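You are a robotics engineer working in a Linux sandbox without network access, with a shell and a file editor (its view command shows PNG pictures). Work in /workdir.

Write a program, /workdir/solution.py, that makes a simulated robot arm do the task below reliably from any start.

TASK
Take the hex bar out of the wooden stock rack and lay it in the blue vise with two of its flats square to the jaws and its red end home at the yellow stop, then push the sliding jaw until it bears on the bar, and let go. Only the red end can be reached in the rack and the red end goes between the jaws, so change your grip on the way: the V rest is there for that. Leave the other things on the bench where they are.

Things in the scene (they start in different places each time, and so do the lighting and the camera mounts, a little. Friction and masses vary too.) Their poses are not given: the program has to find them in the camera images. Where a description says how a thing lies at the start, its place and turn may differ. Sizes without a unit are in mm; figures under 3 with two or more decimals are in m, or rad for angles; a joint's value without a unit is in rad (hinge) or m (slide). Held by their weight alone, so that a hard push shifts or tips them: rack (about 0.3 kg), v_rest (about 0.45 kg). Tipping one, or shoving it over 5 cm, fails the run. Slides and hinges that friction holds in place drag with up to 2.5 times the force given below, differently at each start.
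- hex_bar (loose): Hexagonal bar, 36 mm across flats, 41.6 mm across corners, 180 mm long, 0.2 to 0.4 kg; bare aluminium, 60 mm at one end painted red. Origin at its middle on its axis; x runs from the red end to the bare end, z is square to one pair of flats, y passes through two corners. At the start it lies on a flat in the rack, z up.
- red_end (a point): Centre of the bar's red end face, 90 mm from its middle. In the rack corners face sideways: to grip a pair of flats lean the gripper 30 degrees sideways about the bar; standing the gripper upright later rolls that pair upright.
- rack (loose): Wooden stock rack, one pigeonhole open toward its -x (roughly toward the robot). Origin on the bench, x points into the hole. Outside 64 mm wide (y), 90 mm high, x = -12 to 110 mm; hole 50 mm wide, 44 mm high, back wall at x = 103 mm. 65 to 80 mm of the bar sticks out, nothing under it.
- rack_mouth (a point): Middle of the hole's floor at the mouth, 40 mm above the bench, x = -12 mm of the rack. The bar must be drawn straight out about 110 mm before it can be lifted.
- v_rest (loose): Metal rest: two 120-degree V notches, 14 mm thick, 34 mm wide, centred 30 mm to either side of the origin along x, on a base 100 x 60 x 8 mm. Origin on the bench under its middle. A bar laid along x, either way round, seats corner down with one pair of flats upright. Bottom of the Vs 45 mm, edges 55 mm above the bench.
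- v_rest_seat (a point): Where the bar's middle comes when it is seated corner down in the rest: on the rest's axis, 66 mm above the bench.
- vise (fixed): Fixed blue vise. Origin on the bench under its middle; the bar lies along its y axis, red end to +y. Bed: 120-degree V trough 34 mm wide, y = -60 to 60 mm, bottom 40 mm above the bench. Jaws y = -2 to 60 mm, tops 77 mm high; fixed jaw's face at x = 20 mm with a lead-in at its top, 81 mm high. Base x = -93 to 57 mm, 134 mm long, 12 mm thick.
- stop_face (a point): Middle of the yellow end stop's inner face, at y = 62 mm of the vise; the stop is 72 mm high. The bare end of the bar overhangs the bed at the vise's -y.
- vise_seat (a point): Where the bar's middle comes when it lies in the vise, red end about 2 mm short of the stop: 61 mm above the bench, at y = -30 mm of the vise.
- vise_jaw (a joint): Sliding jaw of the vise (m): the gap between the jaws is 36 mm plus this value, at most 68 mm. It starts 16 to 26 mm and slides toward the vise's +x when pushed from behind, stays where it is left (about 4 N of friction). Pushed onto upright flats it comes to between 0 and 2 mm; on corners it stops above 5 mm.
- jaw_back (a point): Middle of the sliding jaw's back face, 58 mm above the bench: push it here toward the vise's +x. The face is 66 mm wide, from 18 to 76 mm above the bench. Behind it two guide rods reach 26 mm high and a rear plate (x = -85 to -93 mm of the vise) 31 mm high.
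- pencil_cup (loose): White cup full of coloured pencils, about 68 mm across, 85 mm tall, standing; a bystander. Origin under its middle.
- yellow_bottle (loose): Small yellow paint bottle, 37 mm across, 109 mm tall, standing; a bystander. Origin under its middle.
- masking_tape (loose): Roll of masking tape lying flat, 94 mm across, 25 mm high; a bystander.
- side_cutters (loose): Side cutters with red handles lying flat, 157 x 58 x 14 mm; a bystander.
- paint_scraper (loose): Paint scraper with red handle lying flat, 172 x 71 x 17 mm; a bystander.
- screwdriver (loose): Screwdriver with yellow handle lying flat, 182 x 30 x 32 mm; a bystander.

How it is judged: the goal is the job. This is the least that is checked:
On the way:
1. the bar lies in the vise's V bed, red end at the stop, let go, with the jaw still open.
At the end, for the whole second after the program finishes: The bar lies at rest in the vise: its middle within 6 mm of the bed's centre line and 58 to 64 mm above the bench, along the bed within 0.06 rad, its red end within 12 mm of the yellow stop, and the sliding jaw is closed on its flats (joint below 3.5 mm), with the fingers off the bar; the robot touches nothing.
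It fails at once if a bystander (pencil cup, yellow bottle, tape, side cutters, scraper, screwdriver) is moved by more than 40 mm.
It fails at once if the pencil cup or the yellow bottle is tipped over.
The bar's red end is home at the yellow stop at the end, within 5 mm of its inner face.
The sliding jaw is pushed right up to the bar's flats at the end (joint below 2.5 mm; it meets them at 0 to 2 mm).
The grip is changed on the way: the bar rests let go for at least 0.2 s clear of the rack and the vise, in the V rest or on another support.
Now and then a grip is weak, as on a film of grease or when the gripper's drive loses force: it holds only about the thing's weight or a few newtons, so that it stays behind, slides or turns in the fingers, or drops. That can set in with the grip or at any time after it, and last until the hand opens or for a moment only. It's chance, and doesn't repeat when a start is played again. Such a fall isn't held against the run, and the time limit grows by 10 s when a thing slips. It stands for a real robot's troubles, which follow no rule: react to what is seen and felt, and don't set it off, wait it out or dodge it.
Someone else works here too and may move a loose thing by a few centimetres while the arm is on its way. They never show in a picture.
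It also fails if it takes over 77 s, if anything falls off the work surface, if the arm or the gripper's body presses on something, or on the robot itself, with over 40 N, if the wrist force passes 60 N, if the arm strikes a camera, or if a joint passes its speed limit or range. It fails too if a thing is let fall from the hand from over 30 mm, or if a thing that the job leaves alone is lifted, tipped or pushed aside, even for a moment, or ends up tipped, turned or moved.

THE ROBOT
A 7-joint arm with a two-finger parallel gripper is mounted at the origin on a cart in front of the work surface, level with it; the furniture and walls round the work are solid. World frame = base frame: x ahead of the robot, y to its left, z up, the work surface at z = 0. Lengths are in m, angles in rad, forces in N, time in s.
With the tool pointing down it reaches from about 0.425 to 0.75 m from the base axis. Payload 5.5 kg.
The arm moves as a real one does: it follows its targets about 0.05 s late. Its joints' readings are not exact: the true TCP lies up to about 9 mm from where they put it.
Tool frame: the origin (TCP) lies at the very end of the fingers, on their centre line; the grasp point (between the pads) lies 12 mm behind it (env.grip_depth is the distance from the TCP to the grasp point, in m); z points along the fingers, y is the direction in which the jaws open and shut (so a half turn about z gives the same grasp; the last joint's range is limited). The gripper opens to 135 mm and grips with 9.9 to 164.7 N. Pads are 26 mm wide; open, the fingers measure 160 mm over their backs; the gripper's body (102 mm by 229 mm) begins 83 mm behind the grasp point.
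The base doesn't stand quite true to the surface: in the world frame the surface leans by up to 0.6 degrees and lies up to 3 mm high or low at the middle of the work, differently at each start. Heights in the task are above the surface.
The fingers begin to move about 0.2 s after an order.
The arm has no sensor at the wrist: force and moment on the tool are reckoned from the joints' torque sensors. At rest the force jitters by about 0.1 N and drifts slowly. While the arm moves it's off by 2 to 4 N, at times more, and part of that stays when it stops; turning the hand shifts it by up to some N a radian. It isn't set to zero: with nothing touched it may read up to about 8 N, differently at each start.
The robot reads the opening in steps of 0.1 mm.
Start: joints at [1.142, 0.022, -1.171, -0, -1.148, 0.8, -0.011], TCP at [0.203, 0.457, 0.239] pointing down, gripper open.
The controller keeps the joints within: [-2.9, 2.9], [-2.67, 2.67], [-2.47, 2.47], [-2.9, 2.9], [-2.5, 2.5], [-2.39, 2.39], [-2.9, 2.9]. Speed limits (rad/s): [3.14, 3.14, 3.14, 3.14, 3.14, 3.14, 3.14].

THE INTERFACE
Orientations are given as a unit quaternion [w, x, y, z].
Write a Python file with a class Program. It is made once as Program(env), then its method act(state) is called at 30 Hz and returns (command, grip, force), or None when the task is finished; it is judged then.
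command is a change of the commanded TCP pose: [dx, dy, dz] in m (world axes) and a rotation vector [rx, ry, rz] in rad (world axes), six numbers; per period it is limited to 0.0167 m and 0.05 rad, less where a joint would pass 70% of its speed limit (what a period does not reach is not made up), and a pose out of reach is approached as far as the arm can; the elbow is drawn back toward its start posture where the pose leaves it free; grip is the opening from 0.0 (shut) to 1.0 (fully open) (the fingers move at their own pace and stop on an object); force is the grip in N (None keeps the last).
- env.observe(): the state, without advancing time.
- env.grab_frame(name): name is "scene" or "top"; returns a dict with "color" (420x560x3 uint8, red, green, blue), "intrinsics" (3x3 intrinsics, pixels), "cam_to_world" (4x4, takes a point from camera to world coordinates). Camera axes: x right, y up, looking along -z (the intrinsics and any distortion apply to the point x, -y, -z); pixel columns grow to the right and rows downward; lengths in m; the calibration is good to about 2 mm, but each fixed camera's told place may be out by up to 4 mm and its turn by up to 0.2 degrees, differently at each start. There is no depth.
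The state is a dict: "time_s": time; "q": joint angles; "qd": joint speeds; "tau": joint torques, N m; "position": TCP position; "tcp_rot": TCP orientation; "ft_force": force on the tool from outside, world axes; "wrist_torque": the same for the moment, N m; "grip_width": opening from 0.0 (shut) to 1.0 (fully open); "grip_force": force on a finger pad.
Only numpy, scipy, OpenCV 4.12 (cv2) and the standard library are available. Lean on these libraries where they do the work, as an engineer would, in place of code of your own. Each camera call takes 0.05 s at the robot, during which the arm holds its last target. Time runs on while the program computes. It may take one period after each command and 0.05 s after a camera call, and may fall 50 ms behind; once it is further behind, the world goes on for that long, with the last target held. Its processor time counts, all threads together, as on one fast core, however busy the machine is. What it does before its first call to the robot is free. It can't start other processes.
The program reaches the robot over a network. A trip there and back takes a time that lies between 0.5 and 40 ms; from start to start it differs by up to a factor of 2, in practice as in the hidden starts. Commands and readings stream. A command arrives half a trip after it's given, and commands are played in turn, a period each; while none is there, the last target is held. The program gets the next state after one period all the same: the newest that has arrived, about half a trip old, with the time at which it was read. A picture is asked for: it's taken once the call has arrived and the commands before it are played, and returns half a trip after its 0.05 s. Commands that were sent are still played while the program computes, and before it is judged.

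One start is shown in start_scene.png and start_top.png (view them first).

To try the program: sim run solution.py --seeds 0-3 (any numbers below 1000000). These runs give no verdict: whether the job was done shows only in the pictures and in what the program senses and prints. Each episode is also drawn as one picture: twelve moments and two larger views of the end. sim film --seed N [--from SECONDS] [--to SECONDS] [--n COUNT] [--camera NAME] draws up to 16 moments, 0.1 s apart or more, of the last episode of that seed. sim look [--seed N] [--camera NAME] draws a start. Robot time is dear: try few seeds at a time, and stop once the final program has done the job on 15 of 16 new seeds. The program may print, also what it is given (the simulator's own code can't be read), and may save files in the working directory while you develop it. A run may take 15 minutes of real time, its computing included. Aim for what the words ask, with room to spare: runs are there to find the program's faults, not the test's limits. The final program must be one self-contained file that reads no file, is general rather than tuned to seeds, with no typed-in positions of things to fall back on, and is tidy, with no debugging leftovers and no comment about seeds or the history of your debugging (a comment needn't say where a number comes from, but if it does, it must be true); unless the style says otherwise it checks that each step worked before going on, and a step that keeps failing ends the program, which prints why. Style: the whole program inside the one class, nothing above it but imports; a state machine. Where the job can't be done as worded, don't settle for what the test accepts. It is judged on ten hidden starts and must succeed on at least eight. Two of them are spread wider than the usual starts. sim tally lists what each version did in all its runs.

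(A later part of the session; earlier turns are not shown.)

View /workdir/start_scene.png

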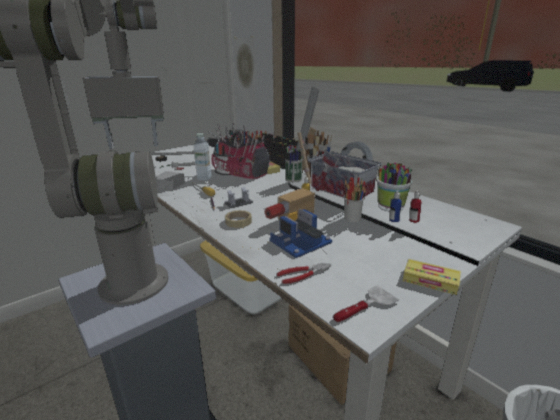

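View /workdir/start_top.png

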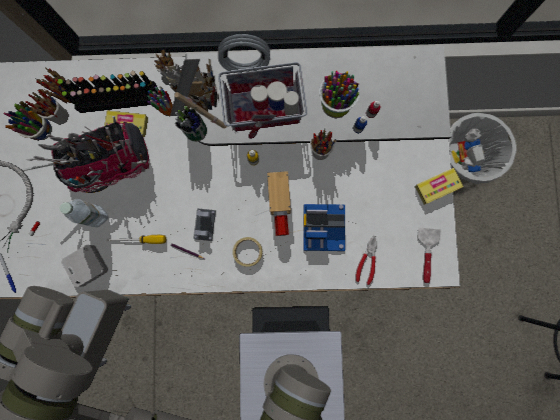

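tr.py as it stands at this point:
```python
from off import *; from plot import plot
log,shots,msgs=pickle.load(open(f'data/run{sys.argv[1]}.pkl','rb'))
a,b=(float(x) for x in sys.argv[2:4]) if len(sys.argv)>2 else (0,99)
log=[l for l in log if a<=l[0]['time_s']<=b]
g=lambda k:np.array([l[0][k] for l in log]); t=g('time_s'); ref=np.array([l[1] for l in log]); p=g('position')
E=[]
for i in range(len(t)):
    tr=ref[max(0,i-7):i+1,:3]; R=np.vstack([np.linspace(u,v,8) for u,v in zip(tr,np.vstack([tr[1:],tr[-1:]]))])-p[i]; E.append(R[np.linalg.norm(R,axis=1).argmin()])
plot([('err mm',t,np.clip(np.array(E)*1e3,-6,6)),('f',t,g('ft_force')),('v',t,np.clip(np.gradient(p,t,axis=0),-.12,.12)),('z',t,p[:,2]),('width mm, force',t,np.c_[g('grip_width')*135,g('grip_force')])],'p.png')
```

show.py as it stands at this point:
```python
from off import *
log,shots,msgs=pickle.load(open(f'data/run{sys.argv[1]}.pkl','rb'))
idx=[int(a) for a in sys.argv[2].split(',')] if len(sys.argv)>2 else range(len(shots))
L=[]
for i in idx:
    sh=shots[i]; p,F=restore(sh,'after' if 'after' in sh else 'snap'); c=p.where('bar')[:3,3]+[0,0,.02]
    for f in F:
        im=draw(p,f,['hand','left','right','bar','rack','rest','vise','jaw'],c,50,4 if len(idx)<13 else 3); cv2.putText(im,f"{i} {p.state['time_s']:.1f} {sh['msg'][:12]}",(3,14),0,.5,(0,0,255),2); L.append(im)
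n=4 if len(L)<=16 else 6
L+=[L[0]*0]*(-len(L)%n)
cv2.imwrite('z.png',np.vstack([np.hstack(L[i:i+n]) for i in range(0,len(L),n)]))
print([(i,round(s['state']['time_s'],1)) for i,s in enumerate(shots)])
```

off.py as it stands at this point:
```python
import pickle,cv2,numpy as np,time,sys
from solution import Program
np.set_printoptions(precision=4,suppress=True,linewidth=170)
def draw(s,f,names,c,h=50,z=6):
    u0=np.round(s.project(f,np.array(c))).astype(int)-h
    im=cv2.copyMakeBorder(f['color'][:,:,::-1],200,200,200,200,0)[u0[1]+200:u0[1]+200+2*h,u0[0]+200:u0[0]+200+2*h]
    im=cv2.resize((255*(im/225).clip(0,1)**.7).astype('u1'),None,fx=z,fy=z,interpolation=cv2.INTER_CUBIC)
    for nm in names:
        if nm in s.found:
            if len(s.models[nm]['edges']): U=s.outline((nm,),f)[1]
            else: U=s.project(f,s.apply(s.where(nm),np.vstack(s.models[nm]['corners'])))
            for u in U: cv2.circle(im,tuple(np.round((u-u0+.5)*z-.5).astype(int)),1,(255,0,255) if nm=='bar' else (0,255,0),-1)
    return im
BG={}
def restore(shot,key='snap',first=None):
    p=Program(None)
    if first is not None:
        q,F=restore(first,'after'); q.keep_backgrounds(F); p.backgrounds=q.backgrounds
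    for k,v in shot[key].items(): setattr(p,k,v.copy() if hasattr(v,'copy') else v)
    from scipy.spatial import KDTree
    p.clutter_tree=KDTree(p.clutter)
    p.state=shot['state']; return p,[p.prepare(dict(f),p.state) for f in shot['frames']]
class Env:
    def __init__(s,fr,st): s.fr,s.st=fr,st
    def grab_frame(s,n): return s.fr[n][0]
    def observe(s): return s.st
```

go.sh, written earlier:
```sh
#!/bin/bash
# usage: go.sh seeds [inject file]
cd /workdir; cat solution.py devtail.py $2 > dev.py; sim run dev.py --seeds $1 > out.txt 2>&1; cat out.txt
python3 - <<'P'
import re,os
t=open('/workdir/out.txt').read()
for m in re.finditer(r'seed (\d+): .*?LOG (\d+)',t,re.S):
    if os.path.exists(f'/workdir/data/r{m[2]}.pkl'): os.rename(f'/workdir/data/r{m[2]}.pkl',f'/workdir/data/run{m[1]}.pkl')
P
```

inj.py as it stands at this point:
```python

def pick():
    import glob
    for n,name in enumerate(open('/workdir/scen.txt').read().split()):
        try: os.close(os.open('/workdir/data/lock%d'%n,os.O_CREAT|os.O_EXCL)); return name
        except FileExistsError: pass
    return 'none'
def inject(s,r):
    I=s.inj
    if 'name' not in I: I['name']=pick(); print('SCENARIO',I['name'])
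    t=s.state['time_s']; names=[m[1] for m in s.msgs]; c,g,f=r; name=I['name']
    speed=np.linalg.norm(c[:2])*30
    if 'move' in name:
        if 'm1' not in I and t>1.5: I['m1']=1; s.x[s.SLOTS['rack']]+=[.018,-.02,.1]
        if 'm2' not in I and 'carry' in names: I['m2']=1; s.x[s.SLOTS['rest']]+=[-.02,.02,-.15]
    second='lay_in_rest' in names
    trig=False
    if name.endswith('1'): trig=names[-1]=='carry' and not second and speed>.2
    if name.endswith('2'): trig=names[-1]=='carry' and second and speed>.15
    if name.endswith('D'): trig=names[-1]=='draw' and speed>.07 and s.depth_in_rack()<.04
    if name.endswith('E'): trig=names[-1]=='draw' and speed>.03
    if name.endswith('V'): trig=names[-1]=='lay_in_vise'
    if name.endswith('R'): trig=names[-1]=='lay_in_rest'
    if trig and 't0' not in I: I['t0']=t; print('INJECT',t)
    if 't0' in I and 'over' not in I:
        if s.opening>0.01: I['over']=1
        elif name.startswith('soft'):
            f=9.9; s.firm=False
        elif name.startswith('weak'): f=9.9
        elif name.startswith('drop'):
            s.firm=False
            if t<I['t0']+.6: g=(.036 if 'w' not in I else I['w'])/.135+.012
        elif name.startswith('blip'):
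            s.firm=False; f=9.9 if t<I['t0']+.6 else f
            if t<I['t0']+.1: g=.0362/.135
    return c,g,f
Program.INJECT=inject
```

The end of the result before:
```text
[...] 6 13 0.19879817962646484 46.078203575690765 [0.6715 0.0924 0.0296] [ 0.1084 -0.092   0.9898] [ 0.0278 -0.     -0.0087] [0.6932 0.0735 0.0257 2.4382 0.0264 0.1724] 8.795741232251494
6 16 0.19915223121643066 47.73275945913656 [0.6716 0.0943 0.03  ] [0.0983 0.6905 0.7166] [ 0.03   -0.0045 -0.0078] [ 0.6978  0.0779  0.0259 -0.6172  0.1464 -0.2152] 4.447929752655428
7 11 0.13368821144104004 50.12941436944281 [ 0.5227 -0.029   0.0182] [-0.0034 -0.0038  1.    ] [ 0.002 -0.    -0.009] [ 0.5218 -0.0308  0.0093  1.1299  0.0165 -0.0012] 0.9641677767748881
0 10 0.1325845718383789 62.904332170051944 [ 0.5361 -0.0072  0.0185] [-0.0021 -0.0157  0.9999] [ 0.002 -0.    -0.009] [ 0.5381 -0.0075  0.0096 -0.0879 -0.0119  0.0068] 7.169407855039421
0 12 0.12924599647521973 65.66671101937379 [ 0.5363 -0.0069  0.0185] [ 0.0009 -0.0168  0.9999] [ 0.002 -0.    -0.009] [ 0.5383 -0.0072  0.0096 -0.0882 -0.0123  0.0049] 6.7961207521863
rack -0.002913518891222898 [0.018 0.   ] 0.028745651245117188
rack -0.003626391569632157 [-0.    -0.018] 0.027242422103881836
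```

```bash
cd /workdir; sed -i "s/I\['name'\]=pick()/I['name']=SCEN/" inj.py; cat > sc.sh <<'E'
#!/bin/bash
# sc.sh seed:scenario ...
cd /workdir; rm -f out_*.txt
for a in "$@"; do s=${a%%:*}; n=${a##*:}
 (cat solution.py devtail.py inj.py; echo "SCEN='$n'") > dev_$n.py
done
for a in "$@"; do s=${a%%:*}; n=${a##*:}; sim run dev_$n.py --seeds $s > out_$s.txt 2>&1 & done; wait
cat out_*.txt > out.txt; sed -n '/^python3/,$p' go.sh | bash
grep -v 'LOG\|printed\|^[0-9] run' out.txt | python3 -c "
import sys,re
for l in sys.stdin:
    l=l.rstrip()
    print(('\n'+l+'\n') if l.startswith('seed') and 'drawn' not in l else re.sub(r' s  ',' ',l.strip()).replace('peaks (forces smoothed over 0.04 s; joint_speed as a share of its limit):','')+' | ',end='')
print()"
E
bash sc.sh 5:none 6:drop2 7:soft1 1:drop1
```

```text

seed 1: ran (51.7 s, 2.17 s of it while the program computed)
 {'wrist_N': 30.23, 'joint_speed': 0.63} | 0.0 survey | 0.1 the bar is found at the rack | 0.1 take | SCENARIO drop1 | 5.9 draw | 9.3 carry | INJECT 10.075 | 11.7 lay_in_rest | 14.4 the bar stops 1.1 mm above its seat | 15.4 take | 15.4 make_room | 15.4 the rack is in the bar's way: sliding it 18 mm | 17.4 the rack is not where it was | 17.4 survey | 19.6 the bar is found at the rest | 19.6 take | 19.6 make_room | 19.6 the rack is in the bar's way: sliding it 18 mm | 25.9 take | 31.9 carry | 35.6 lay_in_vise | 38.1 home | 38.7 the stop is felt True 1.5 mm early | 40.2 bedded at [  0.3 -29.4  63.5] | 41.3 push_jaw | 47.0 the jaw bears at 1.8 mm | 48.5 inspect | 50.3 final [  2.8 -28.9  62. ] jaw 0.2 | 50.3 done: the bar is clamped in the vise | seed 1 drawn, picture: /workdir/pics/film_22_1.png | 
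seed 5: ran (57.1 s, 2.1 s of it while the program computed)
 {'wrist_N': 31.78, 'joint_speed': 0.4} | 0.0 survey | 0.1 the bar is found at the rack | 0.1 take | SCENARIO none | 6.9 draw | 9.9 carry | 12.6 lay_in_rest | 15.5 the bar stops 0.5 mm above its seat | 16.4 take | 16.4 make_room | 16.4 the rack is in the bar's way: sliding it 18 mm | 20.4 make_room: the hand has run into something | 20.4 back_off | 21.3 survey | 22.5 the bar is found at the rest | 22.5 take | 22.5 make_room | 22.5 the rack is in the bar's way: sliding it 18 mm | 25.8 make_room: the hand has run into something | 25.8 back_off | 26.7 survey | 28.2 the bar is found at the rest | 28.2 take | 28.2 make_room | 28.2 the rack is in the bar's way: sliding it 12 mm | 33.6 take | 39.2 carry | 41.4 lay_in_vise | 44.0 home | 45.0 the stop is felt True 0.1 mm early | 45.8 bedded at [ -0.3 -28.8  62.2] | 46.9 push_jaw | 52.7 the jaw bears at 1.4 mm | 54.2 inspect | 55.8 final [  2.4 -29.5  61.8] jaw 0.8 | 55.8 done: the bar is clamped in the vise | seed 5 drawn, picture: /workdir/pics/film_20_5.png | 
seed 6: ran (41.78 s, 1.62 s of it while the program computed)
 {'wrist_N': 27.73, 'joint_speed': 0.38} | 0.0 survey | 0.1 the bar is found at the rack | 0.1 take | SCENARIO drop2 | 6.9 draw | 10.1 carry | 13.4 lay_in_rest | 16.2 the bar stops 0.3 mm above its seat | 17.1 take | 21.4 carry | 25.9 lay_in_vise | 28.7 home | 29.4 the stop is felt True 1.1 mm early | 30.5 bedded at [  0.7 -29.   62.4] | 31.6 push_jaw | 37.3 the jaw bears at 1.8 mm | 38.8 inspect | 40.4 final [  2.9 -28.4  61.7] jaw 0.5 | 40.4 done: the bar is clamped in the vise | seed 6 drawn, picture: /workdir/pics/film_21_6.png | 
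seed 7: stopped at 17.71 s: the force at the wrist passed 60 N (17.71 s, 1.23 s of it while the program computed)
 {'wrist_N': 63.51, 'joint_speed': 0.4} | 0.0 survey | 0.1 the bar is found at the rack | 0.1 take | SCENARIO soft1 | 6.7 draw | 9.8 carry | INJECT 11.5417 | 12.6 the bar has turned 64 degrees and slid 2 mm in the hand | 12.6 carry | 12.8 set_down | 17.7 set_down: the hand has run into something | 17.7 back_off | seed 7 drawn, picture: /workdir/pics/film_23_7.png |
```

```bash
cd /workdir; export OMP_NUM_THREADS=1; python3 tr.py 7 12 18; cp p.png p7.png; python3 tr.py 5 17 34;  python3 show.py 5 7,8,9,10,11,12; cp z.png z5.png; python3 show.py 1 5,6,7,8,9,10; sim film --seed 7 --from 12.5 --to 17.7 --n 12;  python3 - <<'E'
from off import *
for r in (1,5):
  log,shots,msgs=pickle.load(open(f'data/run{r}.pkl','rb'))
  for sh in shots: print(r,round(sh['state']['time_s'],1),sh['after']['x'][26:29])
  print([(round(l[0]['time_s'],1),round(l[0]['grip_width']*135,1)) for l in log if 10<l[0]['time_s']<11.2])
E
```

View /workdir/p.png

View /workdir/p7.png

View /workdir/z.png

```text
[(0, 0.1), (1, 3.8), (2, 5.4), (3, 8.0), (4, 9.4), (5, 10.1), (6, 12.6), (7, 18.5), (8, 22.5), (9, 23.9), (10, 28.2), (11, 29.6), (12, 33.6), (13, 35.8), (14, 37.0), (15, 39.3), (16, 41.4), (17, 46.9), (18, 55.8)]
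[(0, 0.1), (1, 3.0), (2, 4.5), (3, 7.2), (4, 8.7), (5, 9.4), (6, 11.7), (7, 17.4), (8, 19.6), (9, 21.9), (10, 25.9), (11, 27.9), (12, 29.2), (13, 32.0), (14, 35.6), (15, 41.3), (16, 50.3)]
picture: /workdir/pics/part_0_7.png
1 0.1 [0.6097 0.0673 0.0882]
1 3.0 [0.6096 0.0674 0.0893]
1 4.5 [0.6095 0.0675 0.0898]
1 7.2 [0.6095 0.0674 0.0839]
1 8.7 [0.6096 0.0676 0.0801]
1 9.4 [0.6094 0.0675 0.0802]
1 11.7 [0.609  0.0678 0.0798]
1 17.4 [0.609  0.0678 0.0797]
1 19.6 [0.6093 0.068  0.0791]
1 21.9 [0.6093 0.0679 0.0789]
1 25.9 [0.6273 0.0679 0.0789]
1 27.9 [0.627  0.068  0.0788]
1 29.2 [0.627  0.068  0.0789]
1 32.0 [0.6269 0.0681 0.0788]
1 35.6 [0.6269 0.068  0.0787]
1 41.3 [0.6269 0.068  0.0787]
1 50.3 [0.6269 0.068  0.0788]
[(10.0, 39.7), (10.0, 39.7), (10.1, 39.7), (10.1, 39.7), (10.1, 39.7), (10.2, 39.7), (10.2, 39.7), (10.2, 39.7), (10.3, 39.7), (10.3, 39.7), (10.3, 39.7), (10.4, 39.7), (10.4, 39.7), (10.4, 39.7), (10.5, 39.7), (10.5, 39.7), (10.5, 39.7), (10.6, 39.7), (10.6, 39.7), (10.6, 39.7), (10.7, 39.7), (10.7, 39.7), (10.7, 39.7), (10.8, 39.7), (10.8, 39.7), (10.8, 39.7), (10.9, 39.7), (10.9, 39.7), (10.9, 39.7), (11.0, 39.7), (11.0, 39.7), (11.0, 39.7), (11.1, 39.7), (11.1, 39.7), (11.1, 39.7), (11.2, 39.7)]
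5 0.1 [ 0.4934 -0.1609  0.0933]
5 3.8 [ 0.4921 -0.1594  0.094 ]
5 5.4 [ 0.4921 -0.1592  0.0948]
5 8.0 [ 0.4927 -0.1589  0.0947]
5 9.4 [ 0.4922 -0.1588  0.0975]
5 10.1 [ 0.4922 -0.1587  0.0977]
5 12.6 [ 0.4923 -0.1586  0.0977]
5 18.5 [ 0.4923 -0.1586  0.0977]
5 22.5 [ 0.4929 -0.1588  0.0996]
5 23.9 [ 0.4929 -0.1588  0.0996]
5 28.2 [ 0.493  -0.1594  0.057 ]
5 29.6 [ 0.493  -0.1594  0.057 ]
5 33.6 [ 0.4925 -0.1726  0.0705]
5 35.8 [ 0.4925 -0.1726  0.0706]
5 37.0 [ 0.4926 -0.1726  0.0707]
5 39.3 [ 0.4926 -0.1727  0.0707]
5 41.4 [ 0.4926 -0.1726  0.0708]
5 46.9 [ 0.4926 -0.1726  0.0708]
5 55.8 [ 0.4926 -0.1726  0.0708]
[(10.2, 35.6), (10.2, 35.6), (10.2, 35.6), (10.3, 35.6), (10.3, 35.6), (10.3, 35.6), (10.4, 35.6), (10.4, 35.6), (10.4, 35.6), (10.5, 35.6), (10.5, 35.6), (10.5, 35.6), (10.6, 35.6), (10.6, 35.6), (10.6, 35.6), (10.7, 35.6), (10.7, 35.6), (10.7, 35.6), (10.8, 35.6), (10.8, 35.6), (10.8, 35.6), (10.9, 35.6), (10.9, 35.6), (10.9, 35.6), (11.0, 35.6), (11.0, 35.6), (11.0, 35.6), (11.1, 35.6), (11.1, 35.6), (11.1, 35.6), (11.2, 35.6)]
```

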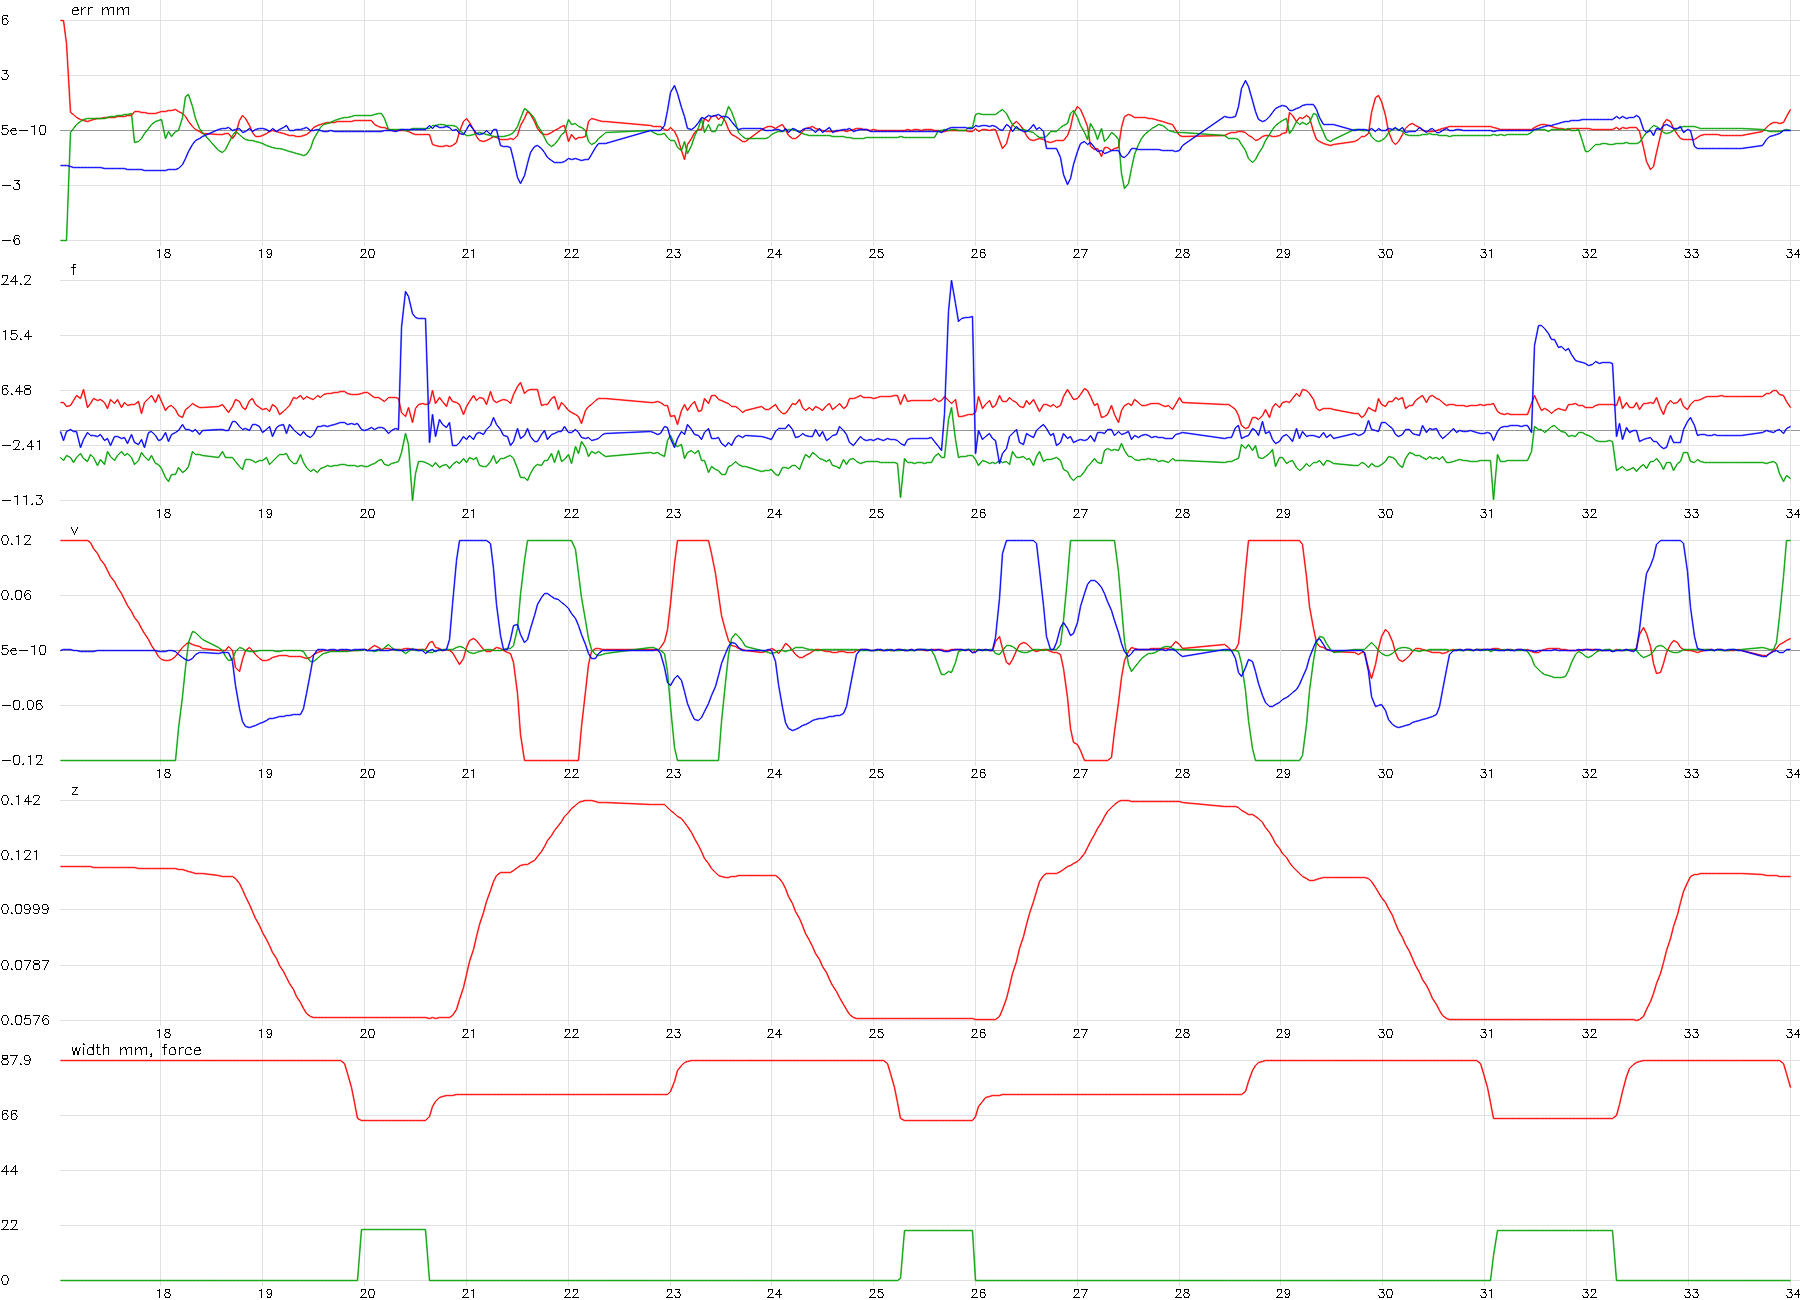

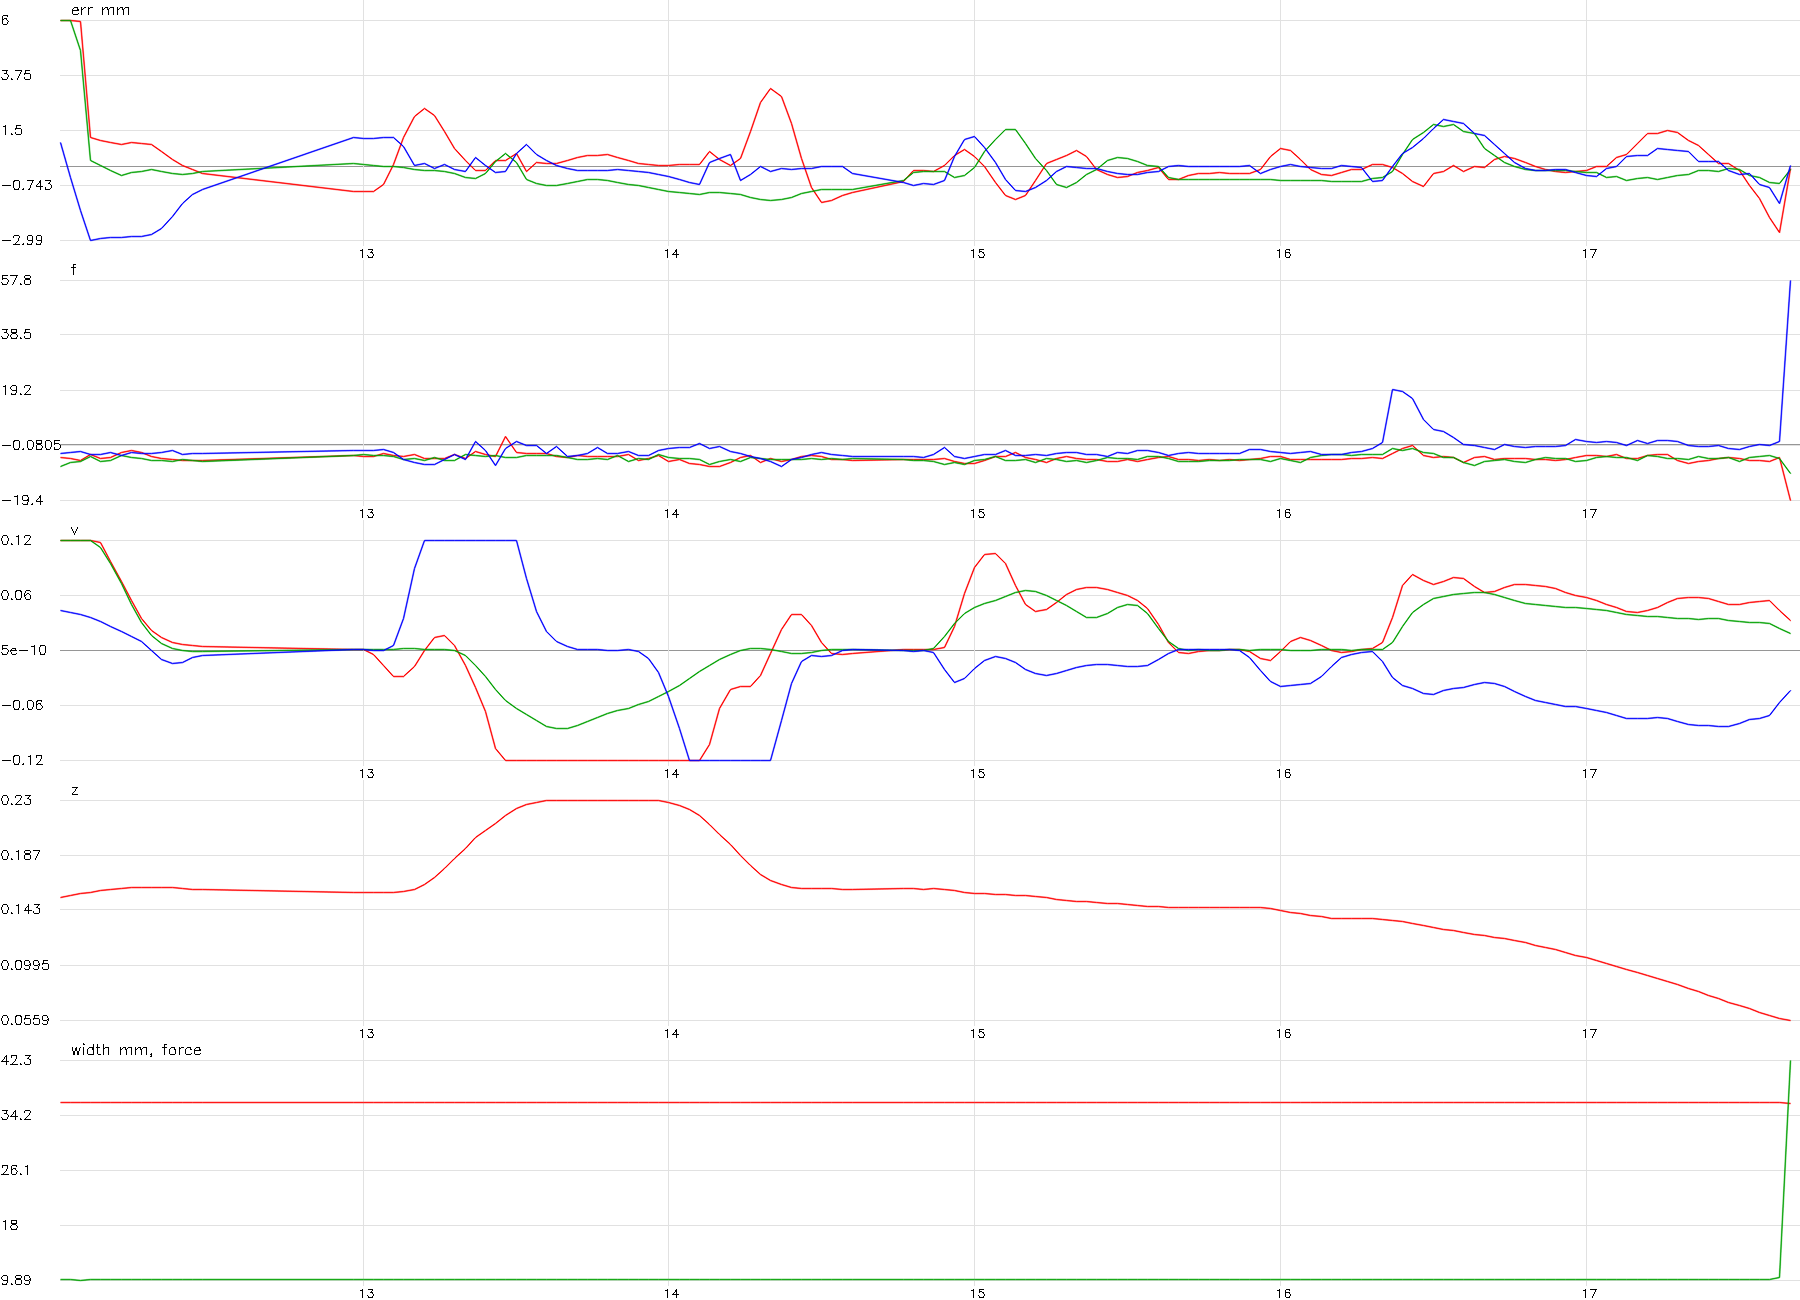

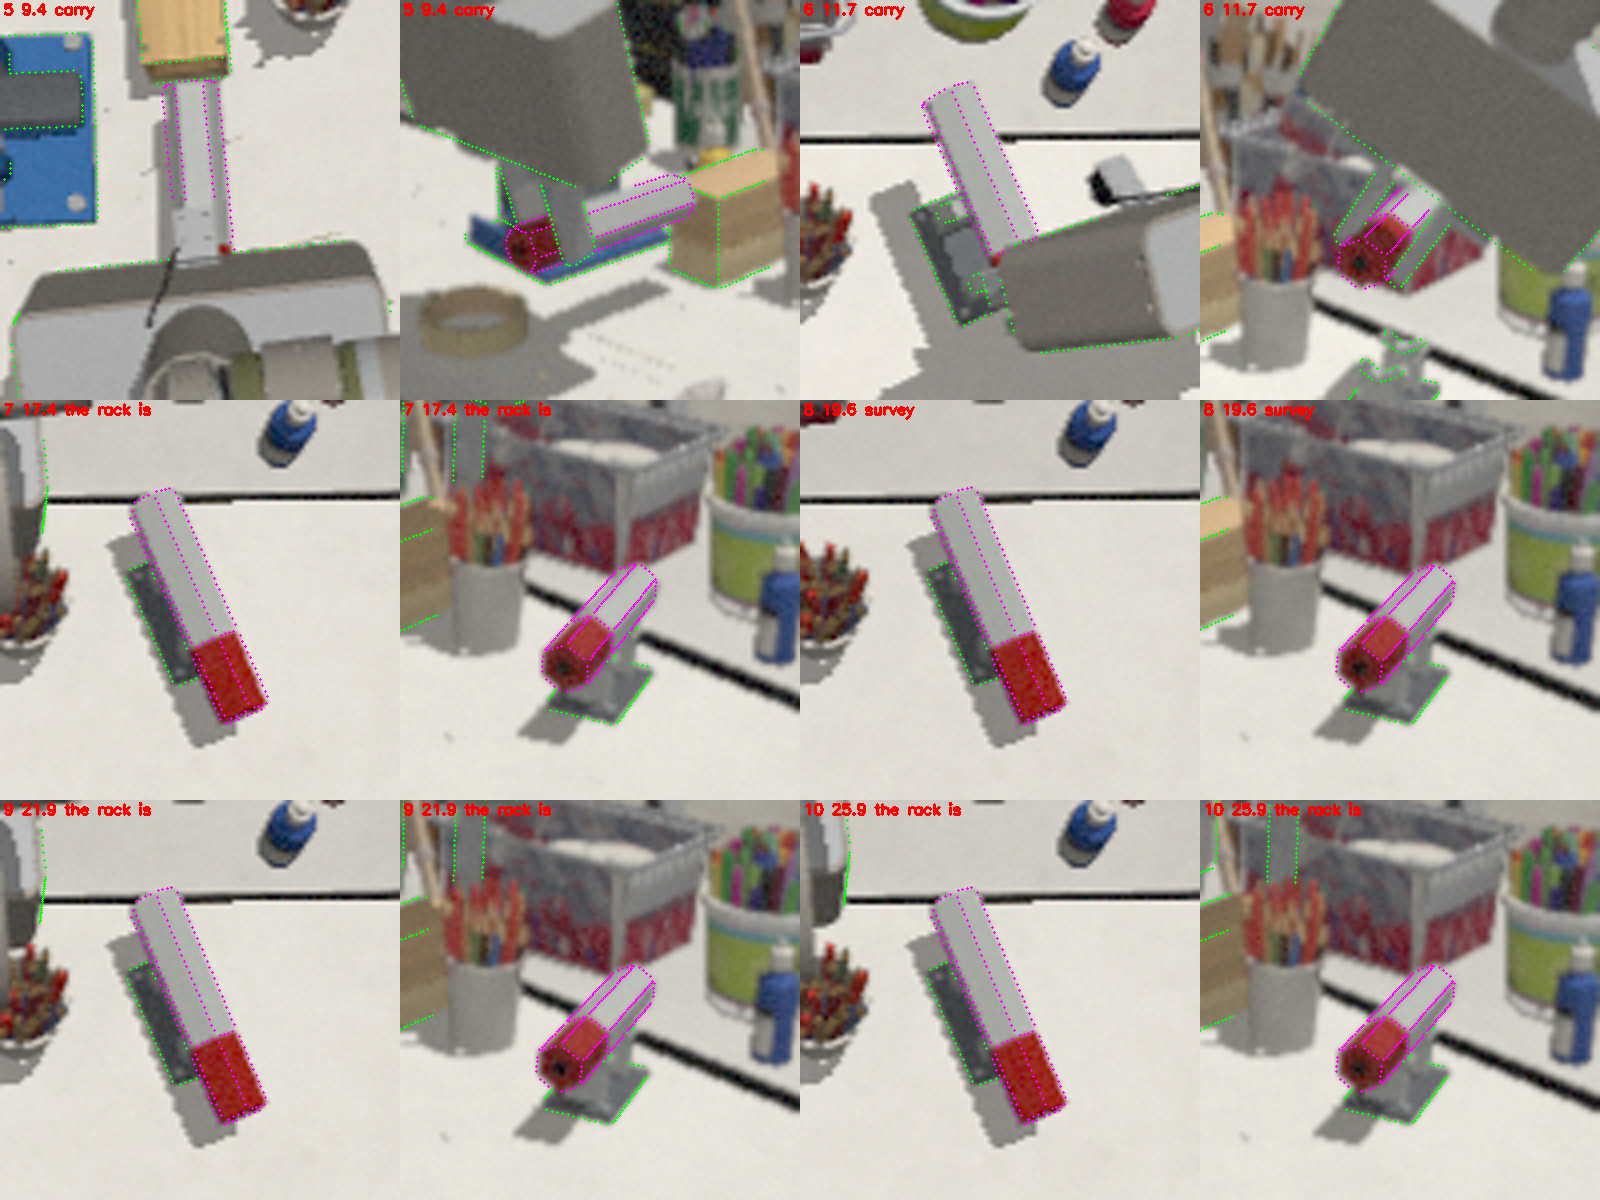

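View /workdir/pics/part_0_7.png

```bash
cd /workdir; export OMP_NUM_THREADS=1; python3 - <<'E'
from off import *
log,shots,msgs=pickle.load(open(f'data/run7.pkl','rb'))
p,F=restore(shots[-1],'after'); print(p.x[29:32],log[-1][0]['position'],log[-1][1]); p,F=restore(shots[-2],'after'); print(p.plan_patch(p.relative('hand','bar')))
log,shots,msgs=pickle.load(open(f'data/run1.pkl','rb')); q,F0=restore(shots[0],'after')
p,F=restore(shots[7]); p.sightings={'rack':(F0,q.x)}; print(p.has_moved('rack',F),p.margin)
cv2.imwrite('z.png',np.hstack([draw(p,f,['rack'],p.where('rack')[:3,3]+[.05,0,.05],40,6) for f in F]))
E
```

View /workdir/z.png

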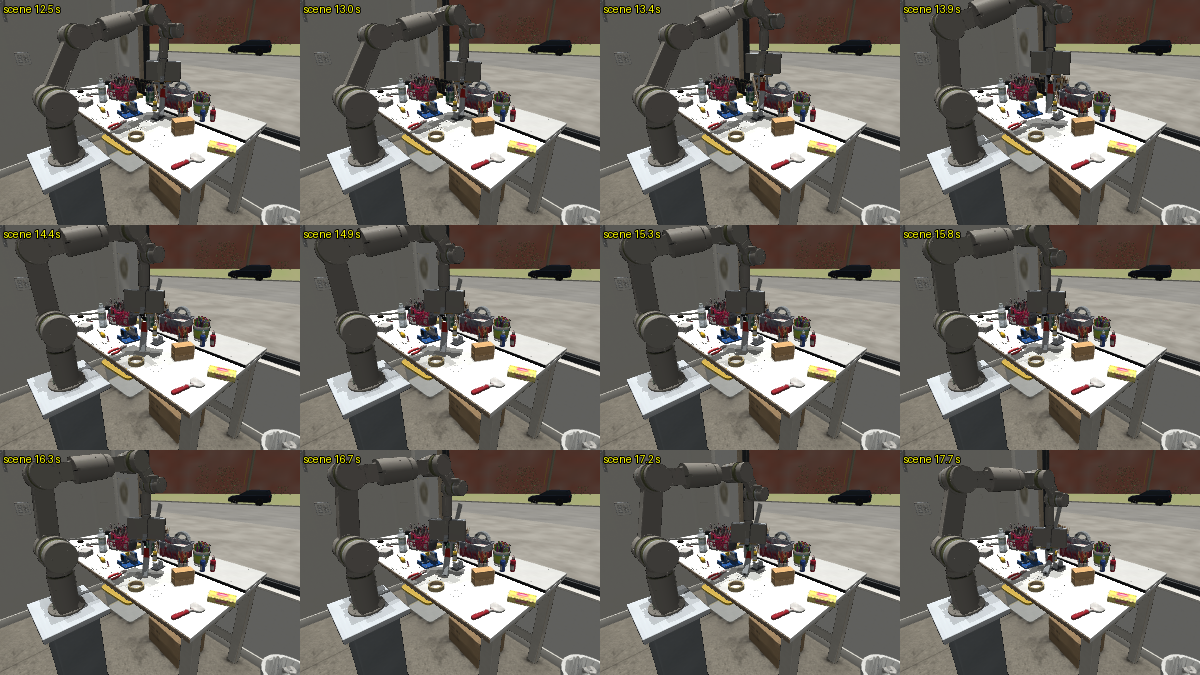

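```text
[ 0.6418 -0.014   0.6258] [0.6088 0.0571 0.0559] [ 0.6087  0.057   0.056  -2.5182  0.0042 -0.0089]
(array([0.6153, 0.0711]), array([-0.8087, -0.5882]), array([[ 0.8087,  0.5882, -0.    ,  0.    ],
       [ 0.5882, -0.8087, -0.    ,  0.    ],
       [-0.    ,  0.    , -1.    ,  0.    ],
       [ 0.    ,  0.    ,  0.    ,  1.    ]]))
True (np.float32(0.34404987), np.float32(0.49331853), np.float32(37.374382))
```

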